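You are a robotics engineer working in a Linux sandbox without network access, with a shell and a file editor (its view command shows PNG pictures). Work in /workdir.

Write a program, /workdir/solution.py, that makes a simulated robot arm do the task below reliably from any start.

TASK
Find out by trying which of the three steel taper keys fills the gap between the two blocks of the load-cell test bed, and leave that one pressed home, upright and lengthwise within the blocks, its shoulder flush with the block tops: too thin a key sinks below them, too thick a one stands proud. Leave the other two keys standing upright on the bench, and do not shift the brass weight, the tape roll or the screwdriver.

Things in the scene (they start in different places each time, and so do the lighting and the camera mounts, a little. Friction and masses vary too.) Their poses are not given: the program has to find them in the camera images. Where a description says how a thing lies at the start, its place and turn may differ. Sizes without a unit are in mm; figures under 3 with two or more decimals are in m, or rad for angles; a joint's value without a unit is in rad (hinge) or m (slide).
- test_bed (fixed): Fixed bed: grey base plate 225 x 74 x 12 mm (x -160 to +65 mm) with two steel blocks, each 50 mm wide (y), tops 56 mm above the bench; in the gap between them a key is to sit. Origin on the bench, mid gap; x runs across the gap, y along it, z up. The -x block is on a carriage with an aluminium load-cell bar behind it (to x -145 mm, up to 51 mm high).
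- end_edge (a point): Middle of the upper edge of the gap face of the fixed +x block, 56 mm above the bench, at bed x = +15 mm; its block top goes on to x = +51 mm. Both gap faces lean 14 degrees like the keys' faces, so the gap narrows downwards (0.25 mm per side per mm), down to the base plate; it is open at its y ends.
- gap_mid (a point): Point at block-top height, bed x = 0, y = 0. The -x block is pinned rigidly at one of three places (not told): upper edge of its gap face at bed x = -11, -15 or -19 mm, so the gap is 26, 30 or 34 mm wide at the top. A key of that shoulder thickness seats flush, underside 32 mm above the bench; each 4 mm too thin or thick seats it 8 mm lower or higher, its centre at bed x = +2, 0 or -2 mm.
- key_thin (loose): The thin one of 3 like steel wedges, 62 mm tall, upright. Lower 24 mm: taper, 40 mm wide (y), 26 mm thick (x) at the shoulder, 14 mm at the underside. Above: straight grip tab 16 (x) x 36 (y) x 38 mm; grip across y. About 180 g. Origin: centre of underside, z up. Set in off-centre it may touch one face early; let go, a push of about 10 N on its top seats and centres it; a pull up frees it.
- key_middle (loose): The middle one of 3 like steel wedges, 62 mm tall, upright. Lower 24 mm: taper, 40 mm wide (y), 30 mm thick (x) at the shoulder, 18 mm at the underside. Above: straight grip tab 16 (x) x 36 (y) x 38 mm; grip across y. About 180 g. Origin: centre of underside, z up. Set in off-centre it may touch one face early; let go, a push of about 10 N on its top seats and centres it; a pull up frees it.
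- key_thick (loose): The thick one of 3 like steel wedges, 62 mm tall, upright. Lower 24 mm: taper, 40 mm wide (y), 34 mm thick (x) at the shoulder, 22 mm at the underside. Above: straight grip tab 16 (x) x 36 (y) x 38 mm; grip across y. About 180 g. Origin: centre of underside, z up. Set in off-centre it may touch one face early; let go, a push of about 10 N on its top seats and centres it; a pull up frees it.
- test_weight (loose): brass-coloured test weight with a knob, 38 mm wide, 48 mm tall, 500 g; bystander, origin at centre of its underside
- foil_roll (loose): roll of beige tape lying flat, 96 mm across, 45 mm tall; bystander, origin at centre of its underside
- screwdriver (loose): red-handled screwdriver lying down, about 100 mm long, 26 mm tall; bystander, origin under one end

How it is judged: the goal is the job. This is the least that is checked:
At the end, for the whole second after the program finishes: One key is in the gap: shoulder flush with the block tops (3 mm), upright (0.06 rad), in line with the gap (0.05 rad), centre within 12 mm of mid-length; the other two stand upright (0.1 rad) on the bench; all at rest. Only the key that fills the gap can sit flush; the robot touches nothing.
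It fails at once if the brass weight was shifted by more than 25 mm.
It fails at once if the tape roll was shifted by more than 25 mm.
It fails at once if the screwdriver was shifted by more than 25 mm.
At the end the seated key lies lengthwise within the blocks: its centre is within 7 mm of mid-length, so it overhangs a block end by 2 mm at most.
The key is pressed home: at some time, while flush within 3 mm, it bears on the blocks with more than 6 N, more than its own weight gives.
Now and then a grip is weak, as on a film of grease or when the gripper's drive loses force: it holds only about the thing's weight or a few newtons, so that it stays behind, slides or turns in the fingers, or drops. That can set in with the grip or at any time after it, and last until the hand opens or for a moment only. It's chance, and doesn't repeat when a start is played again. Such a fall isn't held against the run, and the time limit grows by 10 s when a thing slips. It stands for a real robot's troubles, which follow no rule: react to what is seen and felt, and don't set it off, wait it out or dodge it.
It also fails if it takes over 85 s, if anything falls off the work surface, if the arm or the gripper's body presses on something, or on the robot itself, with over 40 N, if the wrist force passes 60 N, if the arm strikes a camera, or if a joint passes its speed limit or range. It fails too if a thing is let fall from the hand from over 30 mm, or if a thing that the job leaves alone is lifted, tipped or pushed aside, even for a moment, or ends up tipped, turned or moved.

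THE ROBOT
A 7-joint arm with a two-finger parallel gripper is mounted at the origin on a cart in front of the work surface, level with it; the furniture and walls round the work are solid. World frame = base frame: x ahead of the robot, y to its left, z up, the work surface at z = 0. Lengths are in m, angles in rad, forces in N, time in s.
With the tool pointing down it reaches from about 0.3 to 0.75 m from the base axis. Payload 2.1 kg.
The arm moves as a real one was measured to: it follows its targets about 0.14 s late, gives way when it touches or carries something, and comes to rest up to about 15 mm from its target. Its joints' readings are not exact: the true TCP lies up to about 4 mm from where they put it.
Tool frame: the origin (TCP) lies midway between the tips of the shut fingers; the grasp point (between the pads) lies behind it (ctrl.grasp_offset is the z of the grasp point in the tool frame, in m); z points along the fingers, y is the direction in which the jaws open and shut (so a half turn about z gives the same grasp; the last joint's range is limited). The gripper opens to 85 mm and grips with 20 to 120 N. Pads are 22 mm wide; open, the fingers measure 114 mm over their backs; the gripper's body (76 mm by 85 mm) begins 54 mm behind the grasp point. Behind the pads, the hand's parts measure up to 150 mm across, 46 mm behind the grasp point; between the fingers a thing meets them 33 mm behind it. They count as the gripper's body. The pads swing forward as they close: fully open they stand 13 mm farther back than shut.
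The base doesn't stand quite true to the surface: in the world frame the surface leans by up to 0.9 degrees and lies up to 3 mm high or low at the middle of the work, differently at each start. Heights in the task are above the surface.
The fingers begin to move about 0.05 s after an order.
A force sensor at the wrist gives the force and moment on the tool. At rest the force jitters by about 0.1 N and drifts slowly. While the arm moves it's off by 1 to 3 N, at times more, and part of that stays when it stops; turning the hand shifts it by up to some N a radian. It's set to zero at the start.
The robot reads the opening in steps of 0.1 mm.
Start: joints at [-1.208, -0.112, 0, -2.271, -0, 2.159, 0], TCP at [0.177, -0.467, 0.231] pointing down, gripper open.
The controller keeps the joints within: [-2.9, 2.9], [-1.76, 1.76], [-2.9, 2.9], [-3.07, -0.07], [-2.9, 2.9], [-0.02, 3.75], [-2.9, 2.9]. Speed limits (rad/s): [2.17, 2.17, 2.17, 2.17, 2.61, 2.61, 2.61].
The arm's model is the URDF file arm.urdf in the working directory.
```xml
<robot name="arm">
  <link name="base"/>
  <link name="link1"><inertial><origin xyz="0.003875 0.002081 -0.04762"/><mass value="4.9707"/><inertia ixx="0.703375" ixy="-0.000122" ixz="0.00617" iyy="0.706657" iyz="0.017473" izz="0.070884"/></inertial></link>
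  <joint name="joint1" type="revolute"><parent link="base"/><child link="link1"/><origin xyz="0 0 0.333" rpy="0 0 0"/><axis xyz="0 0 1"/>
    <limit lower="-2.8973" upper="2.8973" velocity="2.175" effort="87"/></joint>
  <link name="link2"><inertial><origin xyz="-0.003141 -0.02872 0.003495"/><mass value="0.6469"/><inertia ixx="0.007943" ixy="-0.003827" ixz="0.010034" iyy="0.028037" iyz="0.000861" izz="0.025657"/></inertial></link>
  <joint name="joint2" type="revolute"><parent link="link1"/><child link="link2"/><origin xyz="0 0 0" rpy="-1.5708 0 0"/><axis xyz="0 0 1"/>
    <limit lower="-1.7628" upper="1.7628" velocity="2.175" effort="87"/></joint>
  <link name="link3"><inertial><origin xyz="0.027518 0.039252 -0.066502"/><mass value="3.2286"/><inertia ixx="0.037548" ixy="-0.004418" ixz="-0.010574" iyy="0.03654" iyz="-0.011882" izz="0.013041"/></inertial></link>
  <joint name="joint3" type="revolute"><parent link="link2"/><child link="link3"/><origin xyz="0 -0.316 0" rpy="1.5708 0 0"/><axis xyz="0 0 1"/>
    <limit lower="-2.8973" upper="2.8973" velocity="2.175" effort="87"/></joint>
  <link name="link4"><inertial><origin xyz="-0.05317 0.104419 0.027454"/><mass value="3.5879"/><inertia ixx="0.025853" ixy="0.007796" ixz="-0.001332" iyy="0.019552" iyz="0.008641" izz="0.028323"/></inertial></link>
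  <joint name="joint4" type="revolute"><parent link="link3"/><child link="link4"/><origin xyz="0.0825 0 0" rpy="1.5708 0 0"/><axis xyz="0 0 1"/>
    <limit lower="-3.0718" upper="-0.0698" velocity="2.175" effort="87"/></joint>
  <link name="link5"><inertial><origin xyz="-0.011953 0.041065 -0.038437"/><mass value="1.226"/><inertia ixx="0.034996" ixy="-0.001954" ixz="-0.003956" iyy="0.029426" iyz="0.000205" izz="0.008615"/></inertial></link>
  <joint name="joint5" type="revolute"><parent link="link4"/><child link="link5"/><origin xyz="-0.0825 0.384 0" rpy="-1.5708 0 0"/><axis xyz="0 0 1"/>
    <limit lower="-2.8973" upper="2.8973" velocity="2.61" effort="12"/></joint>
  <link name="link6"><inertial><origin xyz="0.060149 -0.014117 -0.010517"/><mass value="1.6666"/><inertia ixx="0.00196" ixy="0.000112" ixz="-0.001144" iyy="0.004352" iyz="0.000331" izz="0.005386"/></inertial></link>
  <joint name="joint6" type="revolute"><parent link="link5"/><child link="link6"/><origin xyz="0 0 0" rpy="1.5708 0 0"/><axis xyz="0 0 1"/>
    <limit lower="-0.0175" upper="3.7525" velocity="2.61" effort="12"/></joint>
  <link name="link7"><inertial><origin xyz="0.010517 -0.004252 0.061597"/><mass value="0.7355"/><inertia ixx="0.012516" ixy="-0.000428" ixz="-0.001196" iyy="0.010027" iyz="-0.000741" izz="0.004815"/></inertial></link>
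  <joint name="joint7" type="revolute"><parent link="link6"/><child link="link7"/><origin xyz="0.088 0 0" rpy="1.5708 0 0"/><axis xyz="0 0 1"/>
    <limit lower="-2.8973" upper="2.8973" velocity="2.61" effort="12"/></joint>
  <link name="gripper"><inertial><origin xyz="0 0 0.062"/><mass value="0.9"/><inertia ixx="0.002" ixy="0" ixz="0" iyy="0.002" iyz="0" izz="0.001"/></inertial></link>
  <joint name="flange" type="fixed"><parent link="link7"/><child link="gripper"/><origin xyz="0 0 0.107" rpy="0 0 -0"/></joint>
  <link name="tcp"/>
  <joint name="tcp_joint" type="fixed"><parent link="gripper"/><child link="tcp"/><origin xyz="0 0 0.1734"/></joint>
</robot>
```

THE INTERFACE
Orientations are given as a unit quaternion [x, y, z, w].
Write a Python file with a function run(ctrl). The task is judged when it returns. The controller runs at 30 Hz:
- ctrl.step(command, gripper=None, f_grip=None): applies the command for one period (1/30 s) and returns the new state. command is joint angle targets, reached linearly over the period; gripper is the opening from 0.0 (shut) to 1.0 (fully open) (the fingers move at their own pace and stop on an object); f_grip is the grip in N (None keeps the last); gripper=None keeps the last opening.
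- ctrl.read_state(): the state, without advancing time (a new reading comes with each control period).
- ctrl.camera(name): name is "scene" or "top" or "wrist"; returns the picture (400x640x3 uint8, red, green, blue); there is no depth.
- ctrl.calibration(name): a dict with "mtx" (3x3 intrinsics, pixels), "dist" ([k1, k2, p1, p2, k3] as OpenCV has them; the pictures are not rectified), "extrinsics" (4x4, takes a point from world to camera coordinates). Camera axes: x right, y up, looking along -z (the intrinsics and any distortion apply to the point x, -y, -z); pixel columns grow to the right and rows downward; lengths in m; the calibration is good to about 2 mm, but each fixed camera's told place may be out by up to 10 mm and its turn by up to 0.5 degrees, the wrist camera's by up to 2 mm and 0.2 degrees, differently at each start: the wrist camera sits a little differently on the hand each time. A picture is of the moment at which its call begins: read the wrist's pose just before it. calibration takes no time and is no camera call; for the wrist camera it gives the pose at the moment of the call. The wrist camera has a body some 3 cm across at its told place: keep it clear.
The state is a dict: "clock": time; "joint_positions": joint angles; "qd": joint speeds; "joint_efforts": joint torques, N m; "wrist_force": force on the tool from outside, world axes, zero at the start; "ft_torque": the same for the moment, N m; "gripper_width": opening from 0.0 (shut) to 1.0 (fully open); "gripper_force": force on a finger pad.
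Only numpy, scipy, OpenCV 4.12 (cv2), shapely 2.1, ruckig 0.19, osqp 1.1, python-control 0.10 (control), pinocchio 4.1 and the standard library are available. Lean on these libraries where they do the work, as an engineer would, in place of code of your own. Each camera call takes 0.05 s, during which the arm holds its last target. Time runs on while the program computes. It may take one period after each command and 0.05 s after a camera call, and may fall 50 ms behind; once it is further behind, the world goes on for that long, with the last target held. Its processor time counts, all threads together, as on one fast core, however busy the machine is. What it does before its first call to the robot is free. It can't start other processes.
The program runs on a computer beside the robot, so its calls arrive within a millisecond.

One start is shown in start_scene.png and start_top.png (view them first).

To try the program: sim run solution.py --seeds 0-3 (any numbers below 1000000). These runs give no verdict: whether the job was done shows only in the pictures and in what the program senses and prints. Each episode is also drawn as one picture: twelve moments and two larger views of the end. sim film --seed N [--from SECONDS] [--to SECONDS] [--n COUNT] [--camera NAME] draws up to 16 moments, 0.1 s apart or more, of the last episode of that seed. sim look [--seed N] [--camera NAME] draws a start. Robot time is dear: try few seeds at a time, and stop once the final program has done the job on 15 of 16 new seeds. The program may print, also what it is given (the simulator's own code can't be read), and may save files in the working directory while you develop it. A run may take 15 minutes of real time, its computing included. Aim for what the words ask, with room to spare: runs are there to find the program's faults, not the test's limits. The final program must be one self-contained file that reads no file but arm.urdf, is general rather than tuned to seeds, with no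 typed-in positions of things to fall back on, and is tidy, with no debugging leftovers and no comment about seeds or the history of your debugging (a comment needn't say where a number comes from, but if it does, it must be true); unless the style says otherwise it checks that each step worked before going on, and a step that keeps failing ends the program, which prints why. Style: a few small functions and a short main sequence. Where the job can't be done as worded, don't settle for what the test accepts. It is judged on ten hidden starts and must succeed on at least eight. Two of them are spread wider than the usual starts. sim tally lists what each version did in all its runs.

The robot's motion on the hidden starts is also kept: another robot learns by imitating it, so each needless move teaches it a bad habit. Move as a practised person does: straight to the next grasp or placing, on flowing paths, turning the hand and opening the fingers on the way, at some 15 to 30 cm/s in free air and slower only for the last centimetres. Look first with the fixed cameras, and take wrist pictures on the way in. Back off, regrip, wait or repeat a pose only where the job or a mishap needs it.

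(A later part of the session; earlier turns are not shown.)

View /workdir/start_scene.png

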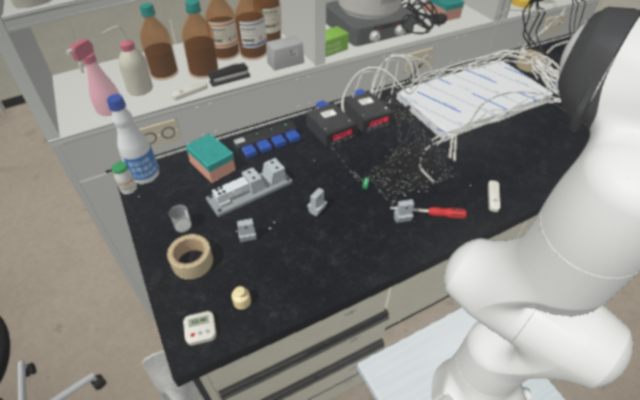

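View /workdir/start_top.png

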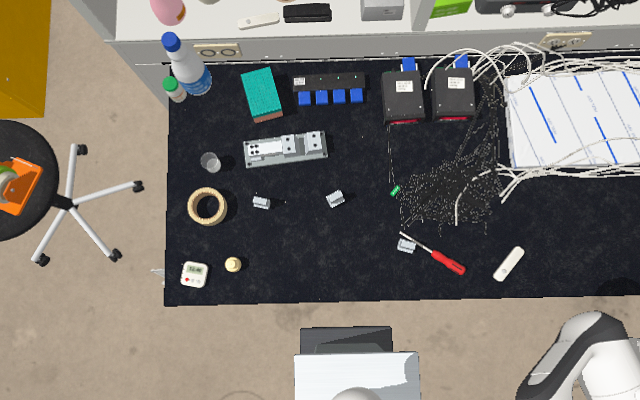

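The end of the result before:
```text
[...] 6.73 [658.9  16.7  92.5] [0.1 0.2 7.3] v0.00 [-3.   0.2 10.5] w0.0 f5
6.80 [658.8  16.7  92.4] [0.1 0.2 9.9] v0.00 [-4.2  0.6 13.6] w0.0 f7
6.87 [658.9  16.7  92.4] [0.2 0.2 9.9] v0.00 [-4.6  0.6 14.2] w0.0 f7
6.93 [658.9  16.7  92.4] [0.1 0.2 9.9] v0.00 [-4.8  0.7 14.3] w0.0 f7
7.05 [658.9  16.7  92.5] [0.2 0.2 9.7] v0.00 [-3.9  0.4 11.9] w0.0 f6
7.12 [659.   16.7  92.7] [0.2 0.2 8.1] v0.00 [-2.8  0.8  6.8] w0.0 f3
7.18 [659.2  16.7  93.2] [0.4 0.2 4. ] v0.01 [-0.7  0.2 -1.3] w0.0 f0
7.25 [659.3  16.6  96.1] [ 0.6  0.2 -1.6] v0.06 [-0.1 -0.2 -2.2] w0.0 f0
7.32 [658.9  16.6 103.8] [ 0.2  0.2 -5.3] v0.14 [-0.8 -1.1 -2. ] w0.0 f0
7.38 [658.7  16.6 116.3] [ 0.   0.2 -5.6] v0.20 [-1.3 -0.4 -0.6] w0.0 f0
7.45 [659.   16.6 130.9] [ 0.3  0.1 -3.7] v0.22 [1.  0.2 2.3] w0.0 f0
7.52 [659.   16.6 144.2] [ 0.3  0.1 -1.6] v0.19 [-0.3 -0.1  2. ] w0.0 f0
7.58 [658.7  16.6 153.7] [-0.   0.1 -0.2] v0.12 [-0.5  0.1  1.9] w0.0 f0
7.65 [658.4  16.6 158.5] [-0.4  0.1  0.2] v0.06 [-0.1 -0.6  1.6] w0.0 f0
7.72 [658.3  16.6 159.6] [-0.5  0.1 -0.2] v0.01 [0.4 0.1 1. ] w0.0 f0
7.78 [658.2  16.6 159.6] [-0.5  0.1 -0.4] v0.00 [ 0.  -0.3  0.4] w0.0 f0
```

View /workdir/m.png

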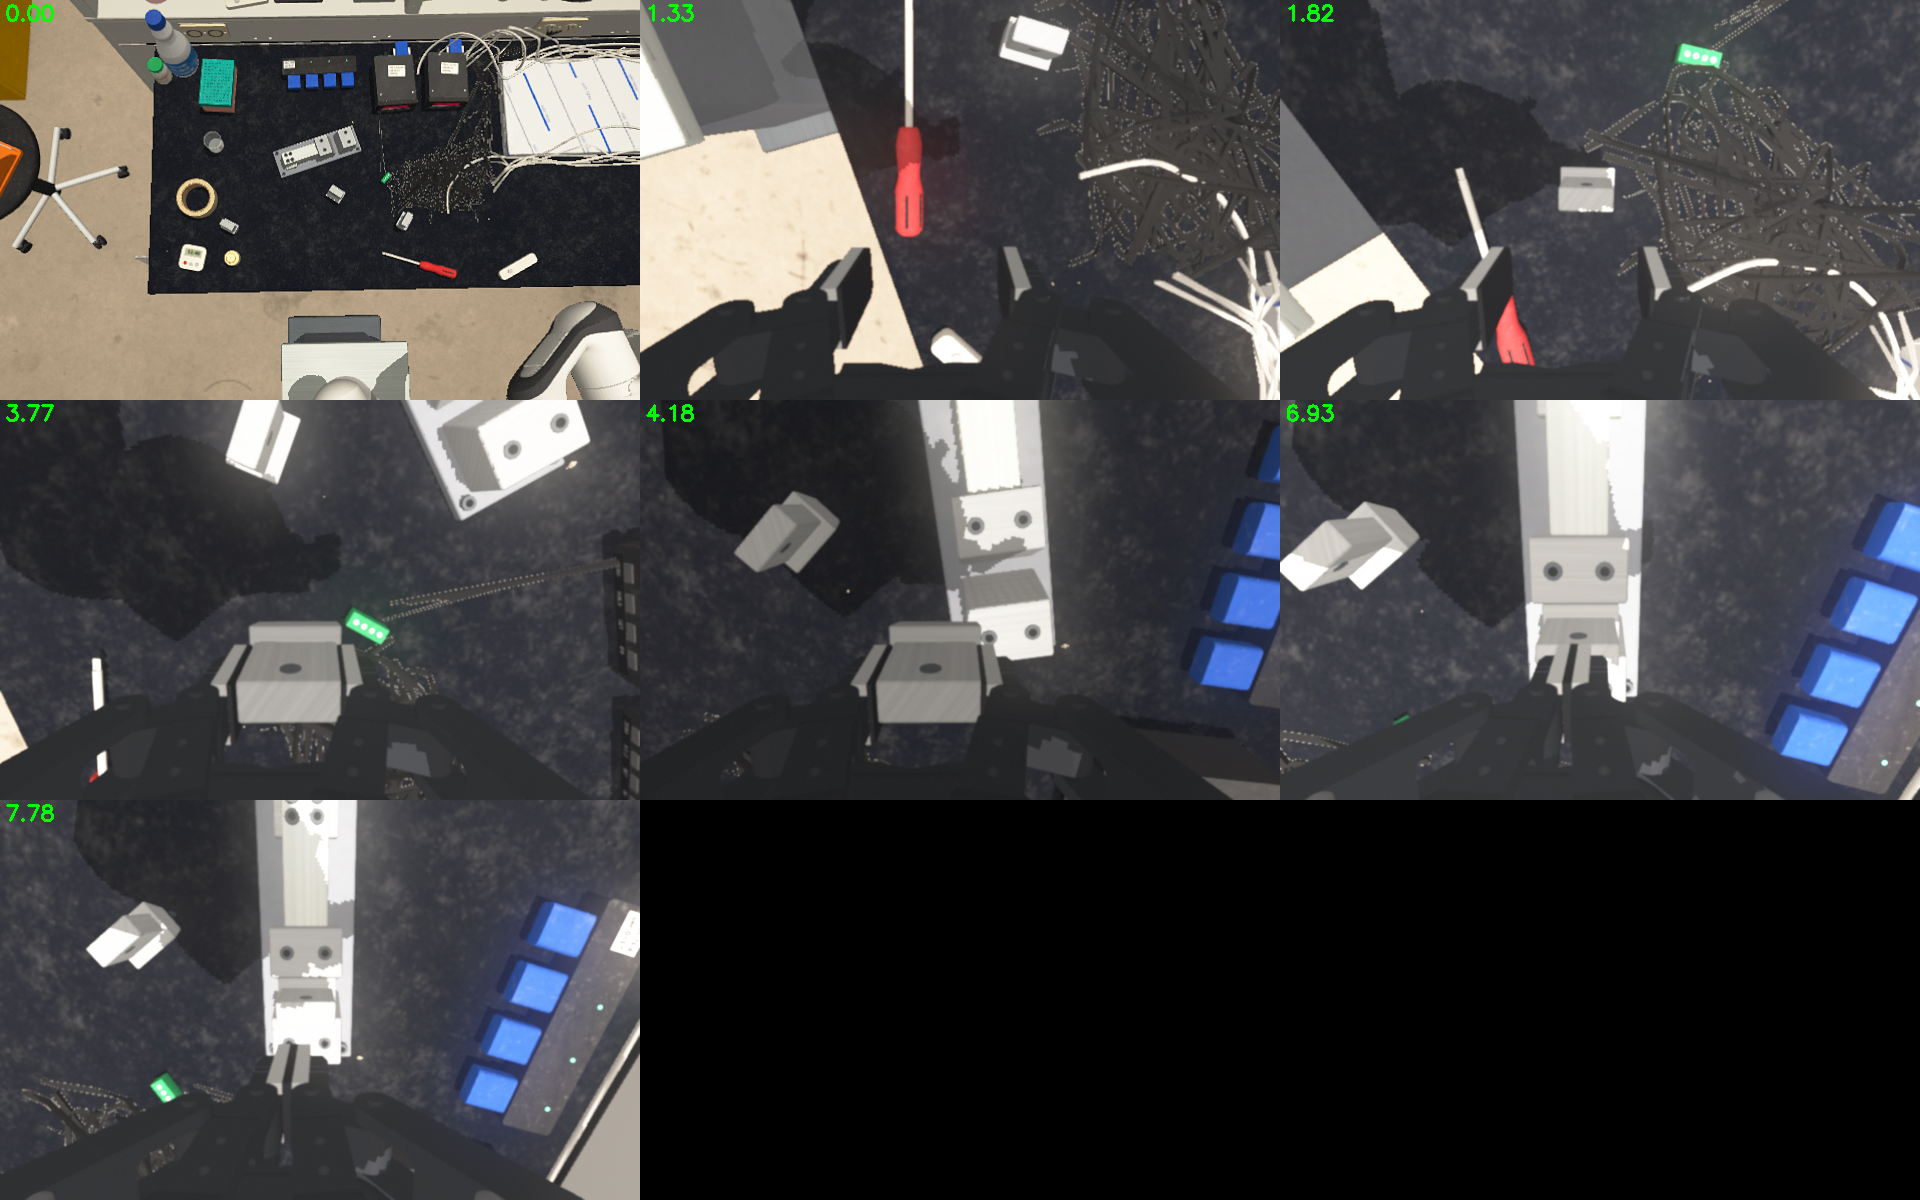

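```bash
cd /workdir; rm verbose; time sim run dev.py --seeds 2-11 | grep -v drawn
```

```text
seed 2: ran (10.28 s, 0.05 s of it while the program computed)
  peaks (forces smoothed over 0.04 s; joint_speed as a share of its limit): {'wrist_N': 16.37, 'joint_speed': 0.67}
  printed:
    0.05 find_bed [  682.2   -98.8     0.1 -1860.8    34.2]
    0.10 find_keys [[497.5, -39.3, -0.2, 2774.2, 30.6], [565.1, 154.6, -0.5, 216.4, 34.7], [482.7, 231.5, -1.1, -60.1, 27.2], [659.4, 370.6, -0.7, 1199.5, 31.4]]
    3.82 reach (array([554.3, 156.5,   3.6, 219.6,  34.8]), array([ 0.3,  0.8, -0.8]))
    4.02 grip 34.646955503512885
    6.32 feel_down (True, array([674.2, -93.9,  65.3]), array([-1.5,  1.1,  3.9]))
    7.95 feel_down (True, array([673.7, -93.7,  92.3]), array([-5.1,  0.3, 15.1]))
    8.13 press (np.float64(-0.0015157100416138686), array([  671.9,   -94.3,    -0.2, -1855.1,    34.1]), array([-5.4,  0.5, 15.3]))
    -0.0015157100416138686
    log 5
seed 3: ran (9.53 s, 0.05 s of it while the program computed)
  peaks (forces smoothed over 0.04 s; joint_speed as a share of its limit): {'wrist_N': 17.94, 'joint_speed': 0.33}
  printed:
    0.05 find_bed [  487.6   -27.4    -0.1 -1511.9    25.4]
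    0.05 find_keys [[570.8, 185.9, -0.1, 705.9, 34.2], [573.3, 26.5, -0.9, 1573.7, 25.7], [539.4, 303.6, -1.0, 1739.3, 30.1], [596.6, 380.6, -0.7, 1052.6, 27.9]]
    3.28 reach (array([ 570.4,   36.5,   -1.2, 1563.8,   26.5]), array([-0.2,  1.5, -0.9]))
    3.48 grip 34.99929742388759
    5.53 feel_down (True, array([486.8, -20.1,  53.3]), array([-1.9,  0.1,  3.5]))
    7.20 feel_down (True, array([487.3, -20.1,  90.4]), array([-5.9,  0.9, 16.1]))
    7.38 press (np.float64(0.0071417902403519695), array([  487.4,   -19.9,   -10.8, -1502.4,    25.7]), array([-6.3,  0.9, 15.9]))
    0.0071417902403519695
    log 6
seed 4: ran (10.05 s)
  peaks (forces smoothed over 0.04 s; joint_speed as a share of its limit): {'wrist_N': 16.15, 'joint_speed': 0.76}
  printed:
    0.05 find_bed [  644.7    87.3    -2.4 -1866.6    28.9]
    0.05 find_keys [[477.2, 171.7, -1.0, -85.4, 30.7], [515.7, 45.0, -0.5, 1386.7, 33.1], [536.6, -17.6, -0.6, 1725.9, 25.3], [366.0, 319.5, -2.2, -59.4, 33.9]]
    3.53 reach (array([ 482.5,  172.2,    1.8, -100.9,   29.7]), array([-0.6,  1.7, -1. ]))
    3.73 grip 34.99929742388759
    6.12 feel_down (True, array([652.9,  87. ,  60.4]), array([-2.9, -1.4,  4.5]))
    7.72 feel_down (True, array([652.4,  88.4,  95.9]), array([-3.7, -0.7, 15. ]))
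    7.90 press (np.float64(6.0037146659919216e-05), array([  650.8,    89.3,     1.8, -1867.2,    29. ]), array([-3.8, -0.7, 15. ]))
    6.0037146659919216e-05
    log 4
seed 5: ran (9.77 s)
  peaks (forces smoothed over 0.04 s; joint_speed as a share of its limit): {'wrist_N': 16.38, 'joint_speed': 0.72}
  printed:
    0.05 find_bed [  632.    170.6    -1.3 -1728.7    33.7]
    0.05 find_keys [[407.2, 141.5, -0.2, 879.7, 25.8], [447.8, 71.7, -0.9, 2702.0, 35.3], [446.2, -22.6, -1.1, 834.1, 29.6], [643.7, 386.8, -0.9, 1171.9, 30.3]]
    3.20 reach (array([ 447. ,   75.7,   -4. , 2702.3,   35. ]), array([-0.6,  1.8, -1.2]))
    3.40 grip 34.99929742388759
    5.77 feel_down (True, array([633.7, 178.3,  59.2]), array([-2.7, -1.4,  3.3]))
    7.43 feel_down (True, array([633.2, 177.7,  94.6]), array([-4.5, -1.4, 15.1]))
    7.62 press (np.float64(-0.00026327292097380606), array([  632.8,   175.3,     0.9, -1725.1,    34.1]), array([-5. , -1.5, 15.2]))
    -0.00026327292097380606
    log 3
seed 6: ran (9.8 s, 0.05 s of it while the program computed)
  peaks (forces smoothed over 0.04 s; joint_speed as a share of its limit): {'wrist_N': 14.11, 'joint_speed': 0.58}
  printed:
    0.05 find_bed [  679.6    95.     -1.2 -1650.3    34.1]
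    0.10 find_keys [[422.5, 74.4, -0.2, 709.1, 34.3], [484.4, 160.9, -0.7, 310.5, 30.4], [498.8, -24.9, -0.2, 2451.9, 26.7], [342.3, 283.5, -2.0, 1299.8, 35.7], [630.4, 361.1, 0.6, 1547.5, 34.2]]
    3.40 reach (array([420.1,  77.9,   5.4, 710.6,  34.5]), array([ 0. ,  1.4, -1.2]))
    3.60 grip 34.646955503512885
    5.83 feel_down (True, array([679.5, 101.3,  66.8]), array([-2.9,  2.7,  3.9]))
    7.47 feel_down (True, array([678.9, 100.4,  95.1]), array([-3.5, -0.9, 13.8]))
    7.65 press (np.float64(0.0027430452852065246), array([  678.2,    98.8,    -1.7, -1656.8,    33.7]), array([-4.1, -1. , 13.7]))
    0.0027430452852065246
    log 7
seed 7: ran (9.55 s)
  peaks (forces smoothed over 0.04 s; joint_speed as a share of its limit): {'wrist_N': 16.03, 'joint_speed': 0.57}
  printed:
    0.05 find_bed [  642.1    28.5     0.3 -1758.4    26.2]
    0.05 find_keys [[477.6, -19.5, -1.4, 1021.2, 33.6], [534.1, 321.9, -1.3, 2664.0, 31.2], [551.2, 12.9, -1.6, 627.5, 26.4]]
    3.38 reach (array([544.3,  14.4,   0.7, 647.9,  26.8]), array([ 0.2,  0.8, -0.9]))
    3.58 grip 34.764402810304446
    5.52 feel_down (True, array([637. ,  27.2,  65.2]), array([-4. , -0.4,  6.6]))
    7.22 feel_down (True, array([637.1,  27.8,  95.8]), array([-4.8, -0.7, 14.8]))
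    7.40 press (np.float64(0.0014900831558137262), array([  637.1,    29.7,     0.3, -1759.9,    25.2]), array([-5. , -0.7, 14.5]))
    0.0014900831558137262
    log 8
seed 8: ran (10.08 s)
  peaks (forces smoothed over 0.04 s; joint_speed as a share of its limit): {'wrist_N': 15.92, 'joint_speed': 0.53}
  printed:
    0.05 find_bed [  703.3     2.4    -0.2 -1368.8    34.2]
    0.05 find_keys [[570.3, -14.5, -0.2, 1285.0, 29.4], [439.1, 124.3, 0.3, 894.7, 34.0], [524.4, 95.7, -0.6, 1347.1, 25.1], [661.0, 407.8, -0.5, 1369.9, 35.7]]
    3.38 reach (array([436.7, 130.1,   1.8, 898.5,  35.7]), array([-0.6,  2.3, -1.1]))
    3.58 grip 34.646955503512885
    6.02 feel_down (True, array([703. ,  14.3,  64.5]), array([-4.2,  3.1,  7.2]))
    7.75 feel_down (True, array([703.3,  11.2,  93.2]), array([-4.2,  0.5, 15.1]))
    7.93 press (np.float64(-0.008619911359517368), array([  702.4,    11.7,     7.8, -1371.5,    33.9]), array([-4.6,  0.3, 15.4]))
    -0.008619911359517368
    log 9
seed 9: ran (11.63 s)
  peaks (forces smoothed over 0.04 s; joint_speed as a share of its limit): {'wrist_N': 14.89, 'joint_speed': 0.69}
  printed:
    0.05 find_bed [  678.2    36.9    -0.6 -1375.2    29.9]
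    0.05 find_keys [[516.0, 212.3, -0.0, 666.8, 33.8], [490.4, -80.5, -0.1, 1280.6, 29.5], [448.7, -8.8, -1.3, 369.7, 26.3], [646.3, 376.6, -0.9, 871.0, 24.0]]
    5.18 reach (array([ 475.8,  -79.6,   -0.4, 1290.7,   31.9]), array([-0.3, -0.2, -0.3]))
    5.38 grip 34.764402810304446
    7.63 feel_down (True, array([666.8,  37.6,  61.4]), array([-4. , -3.2,  8.3]))
    9.30 feel_down (True, array([665.2,  39. ,  92.2]), array([-5.1,  0. , 13.8]))
    9.48 press (np.float64(-0.0006106589456861822), array([  665.1,    38.3,    -1.2, -1373.7,    29.9]), array([-5.7,  0.1, 14.2]))
    -0.0006106589456861822
    log 10
seed 10: ran (10.47 s, 0.05 s of it while the program computed)
  peaks (forces smoothed over 0.04 s; joint_speed as a share of its limit): {'wrist_N': 17.64, 'joint_speed': 0.54}
  printed:
    0.05 find_bed [  571.9     9.9    -1.1 -1818.4    33.8]
    0.10 find_keys [[430.2, 100.1, -0.4, 1913.6, 29.1], [341.0, 258.6, -0.7, 2172.4, 34.3], [470.2, 19.4, -0.7, 510.3, 25.8], [628.3, 371.5, -0.2, 131.3, 36.2]]
    3.72 reach (array([ 337.5,  252.7,    4.9, 2182. ,   33.7]), array([-1.1,  2.1, -1.2]))
    3.92 grip 34.764402810304446
    6.50 feel_down (True, array([574.1,  10.7,  64.6]), array([-2.6,  4. , 11.1]))
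    8.13 feel_down (True, array([571.4,   8.4,  94.5]), array([-5.6, -0.9, 16.2]))
    8.32 press (np.float64(0.00030431948281300913), array([  570.5,     7.2,     0.2, -1811.3,    33.7]), array([-5.9, -0.8, 15.8]))
    0.00030431948281300913
    log 12
seed 11: stopped at 4.68 s: the program stopped with an error, or used up its computing time (4.68 s)
  peaks (forces smoothed over 0.04 s; joint_speed as a share of its limit): {'wrist_N': 4.87, 'joint_speed': 0.54}
  printed:
    Traceback (most recent call last):
      File "/workdir/dev.py", line 561, in run
        run0(w);w.camera('wrist')
        ~~~~^^^
      File "/workdir/dev.py", line 527, in run0
        grip(arm)
        ~~~~^^^^^
      File "/workdir/dev.py", line 550, in g
        r=f(*a,**k);print('%.2f'%CT[0].read_state()['clock'],n,show(a,r));return r
      File "/workdir/dev.py", line 454, in grip
        raise Slip("the fingers did not close on the key's tab")
    program.Slip: the fingers did not close on the key's tab
    0.05 find_bed [  667.4    93.4    -2.1 -1895.3    25. ]
    0.05 find_keys [[546.5, 41.1, -0.2, 2330.7, 34.3], [376.6, 267.6, -0.2, 505.6, 30.5], [455.6, 45.5, -0.1, 1297.5, 25.4], [600.3, 370.6, -0.2, 1294.0, 33.4]]
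    4.48 reach (array([ 556.5,   51.1,   19. , 2342.4,   28.8]), array([ 0.7,  1. , -0.9]))
    log 11
10 run

real	1m17.910s
user	0m0.030s
sys	0m0.018s
```

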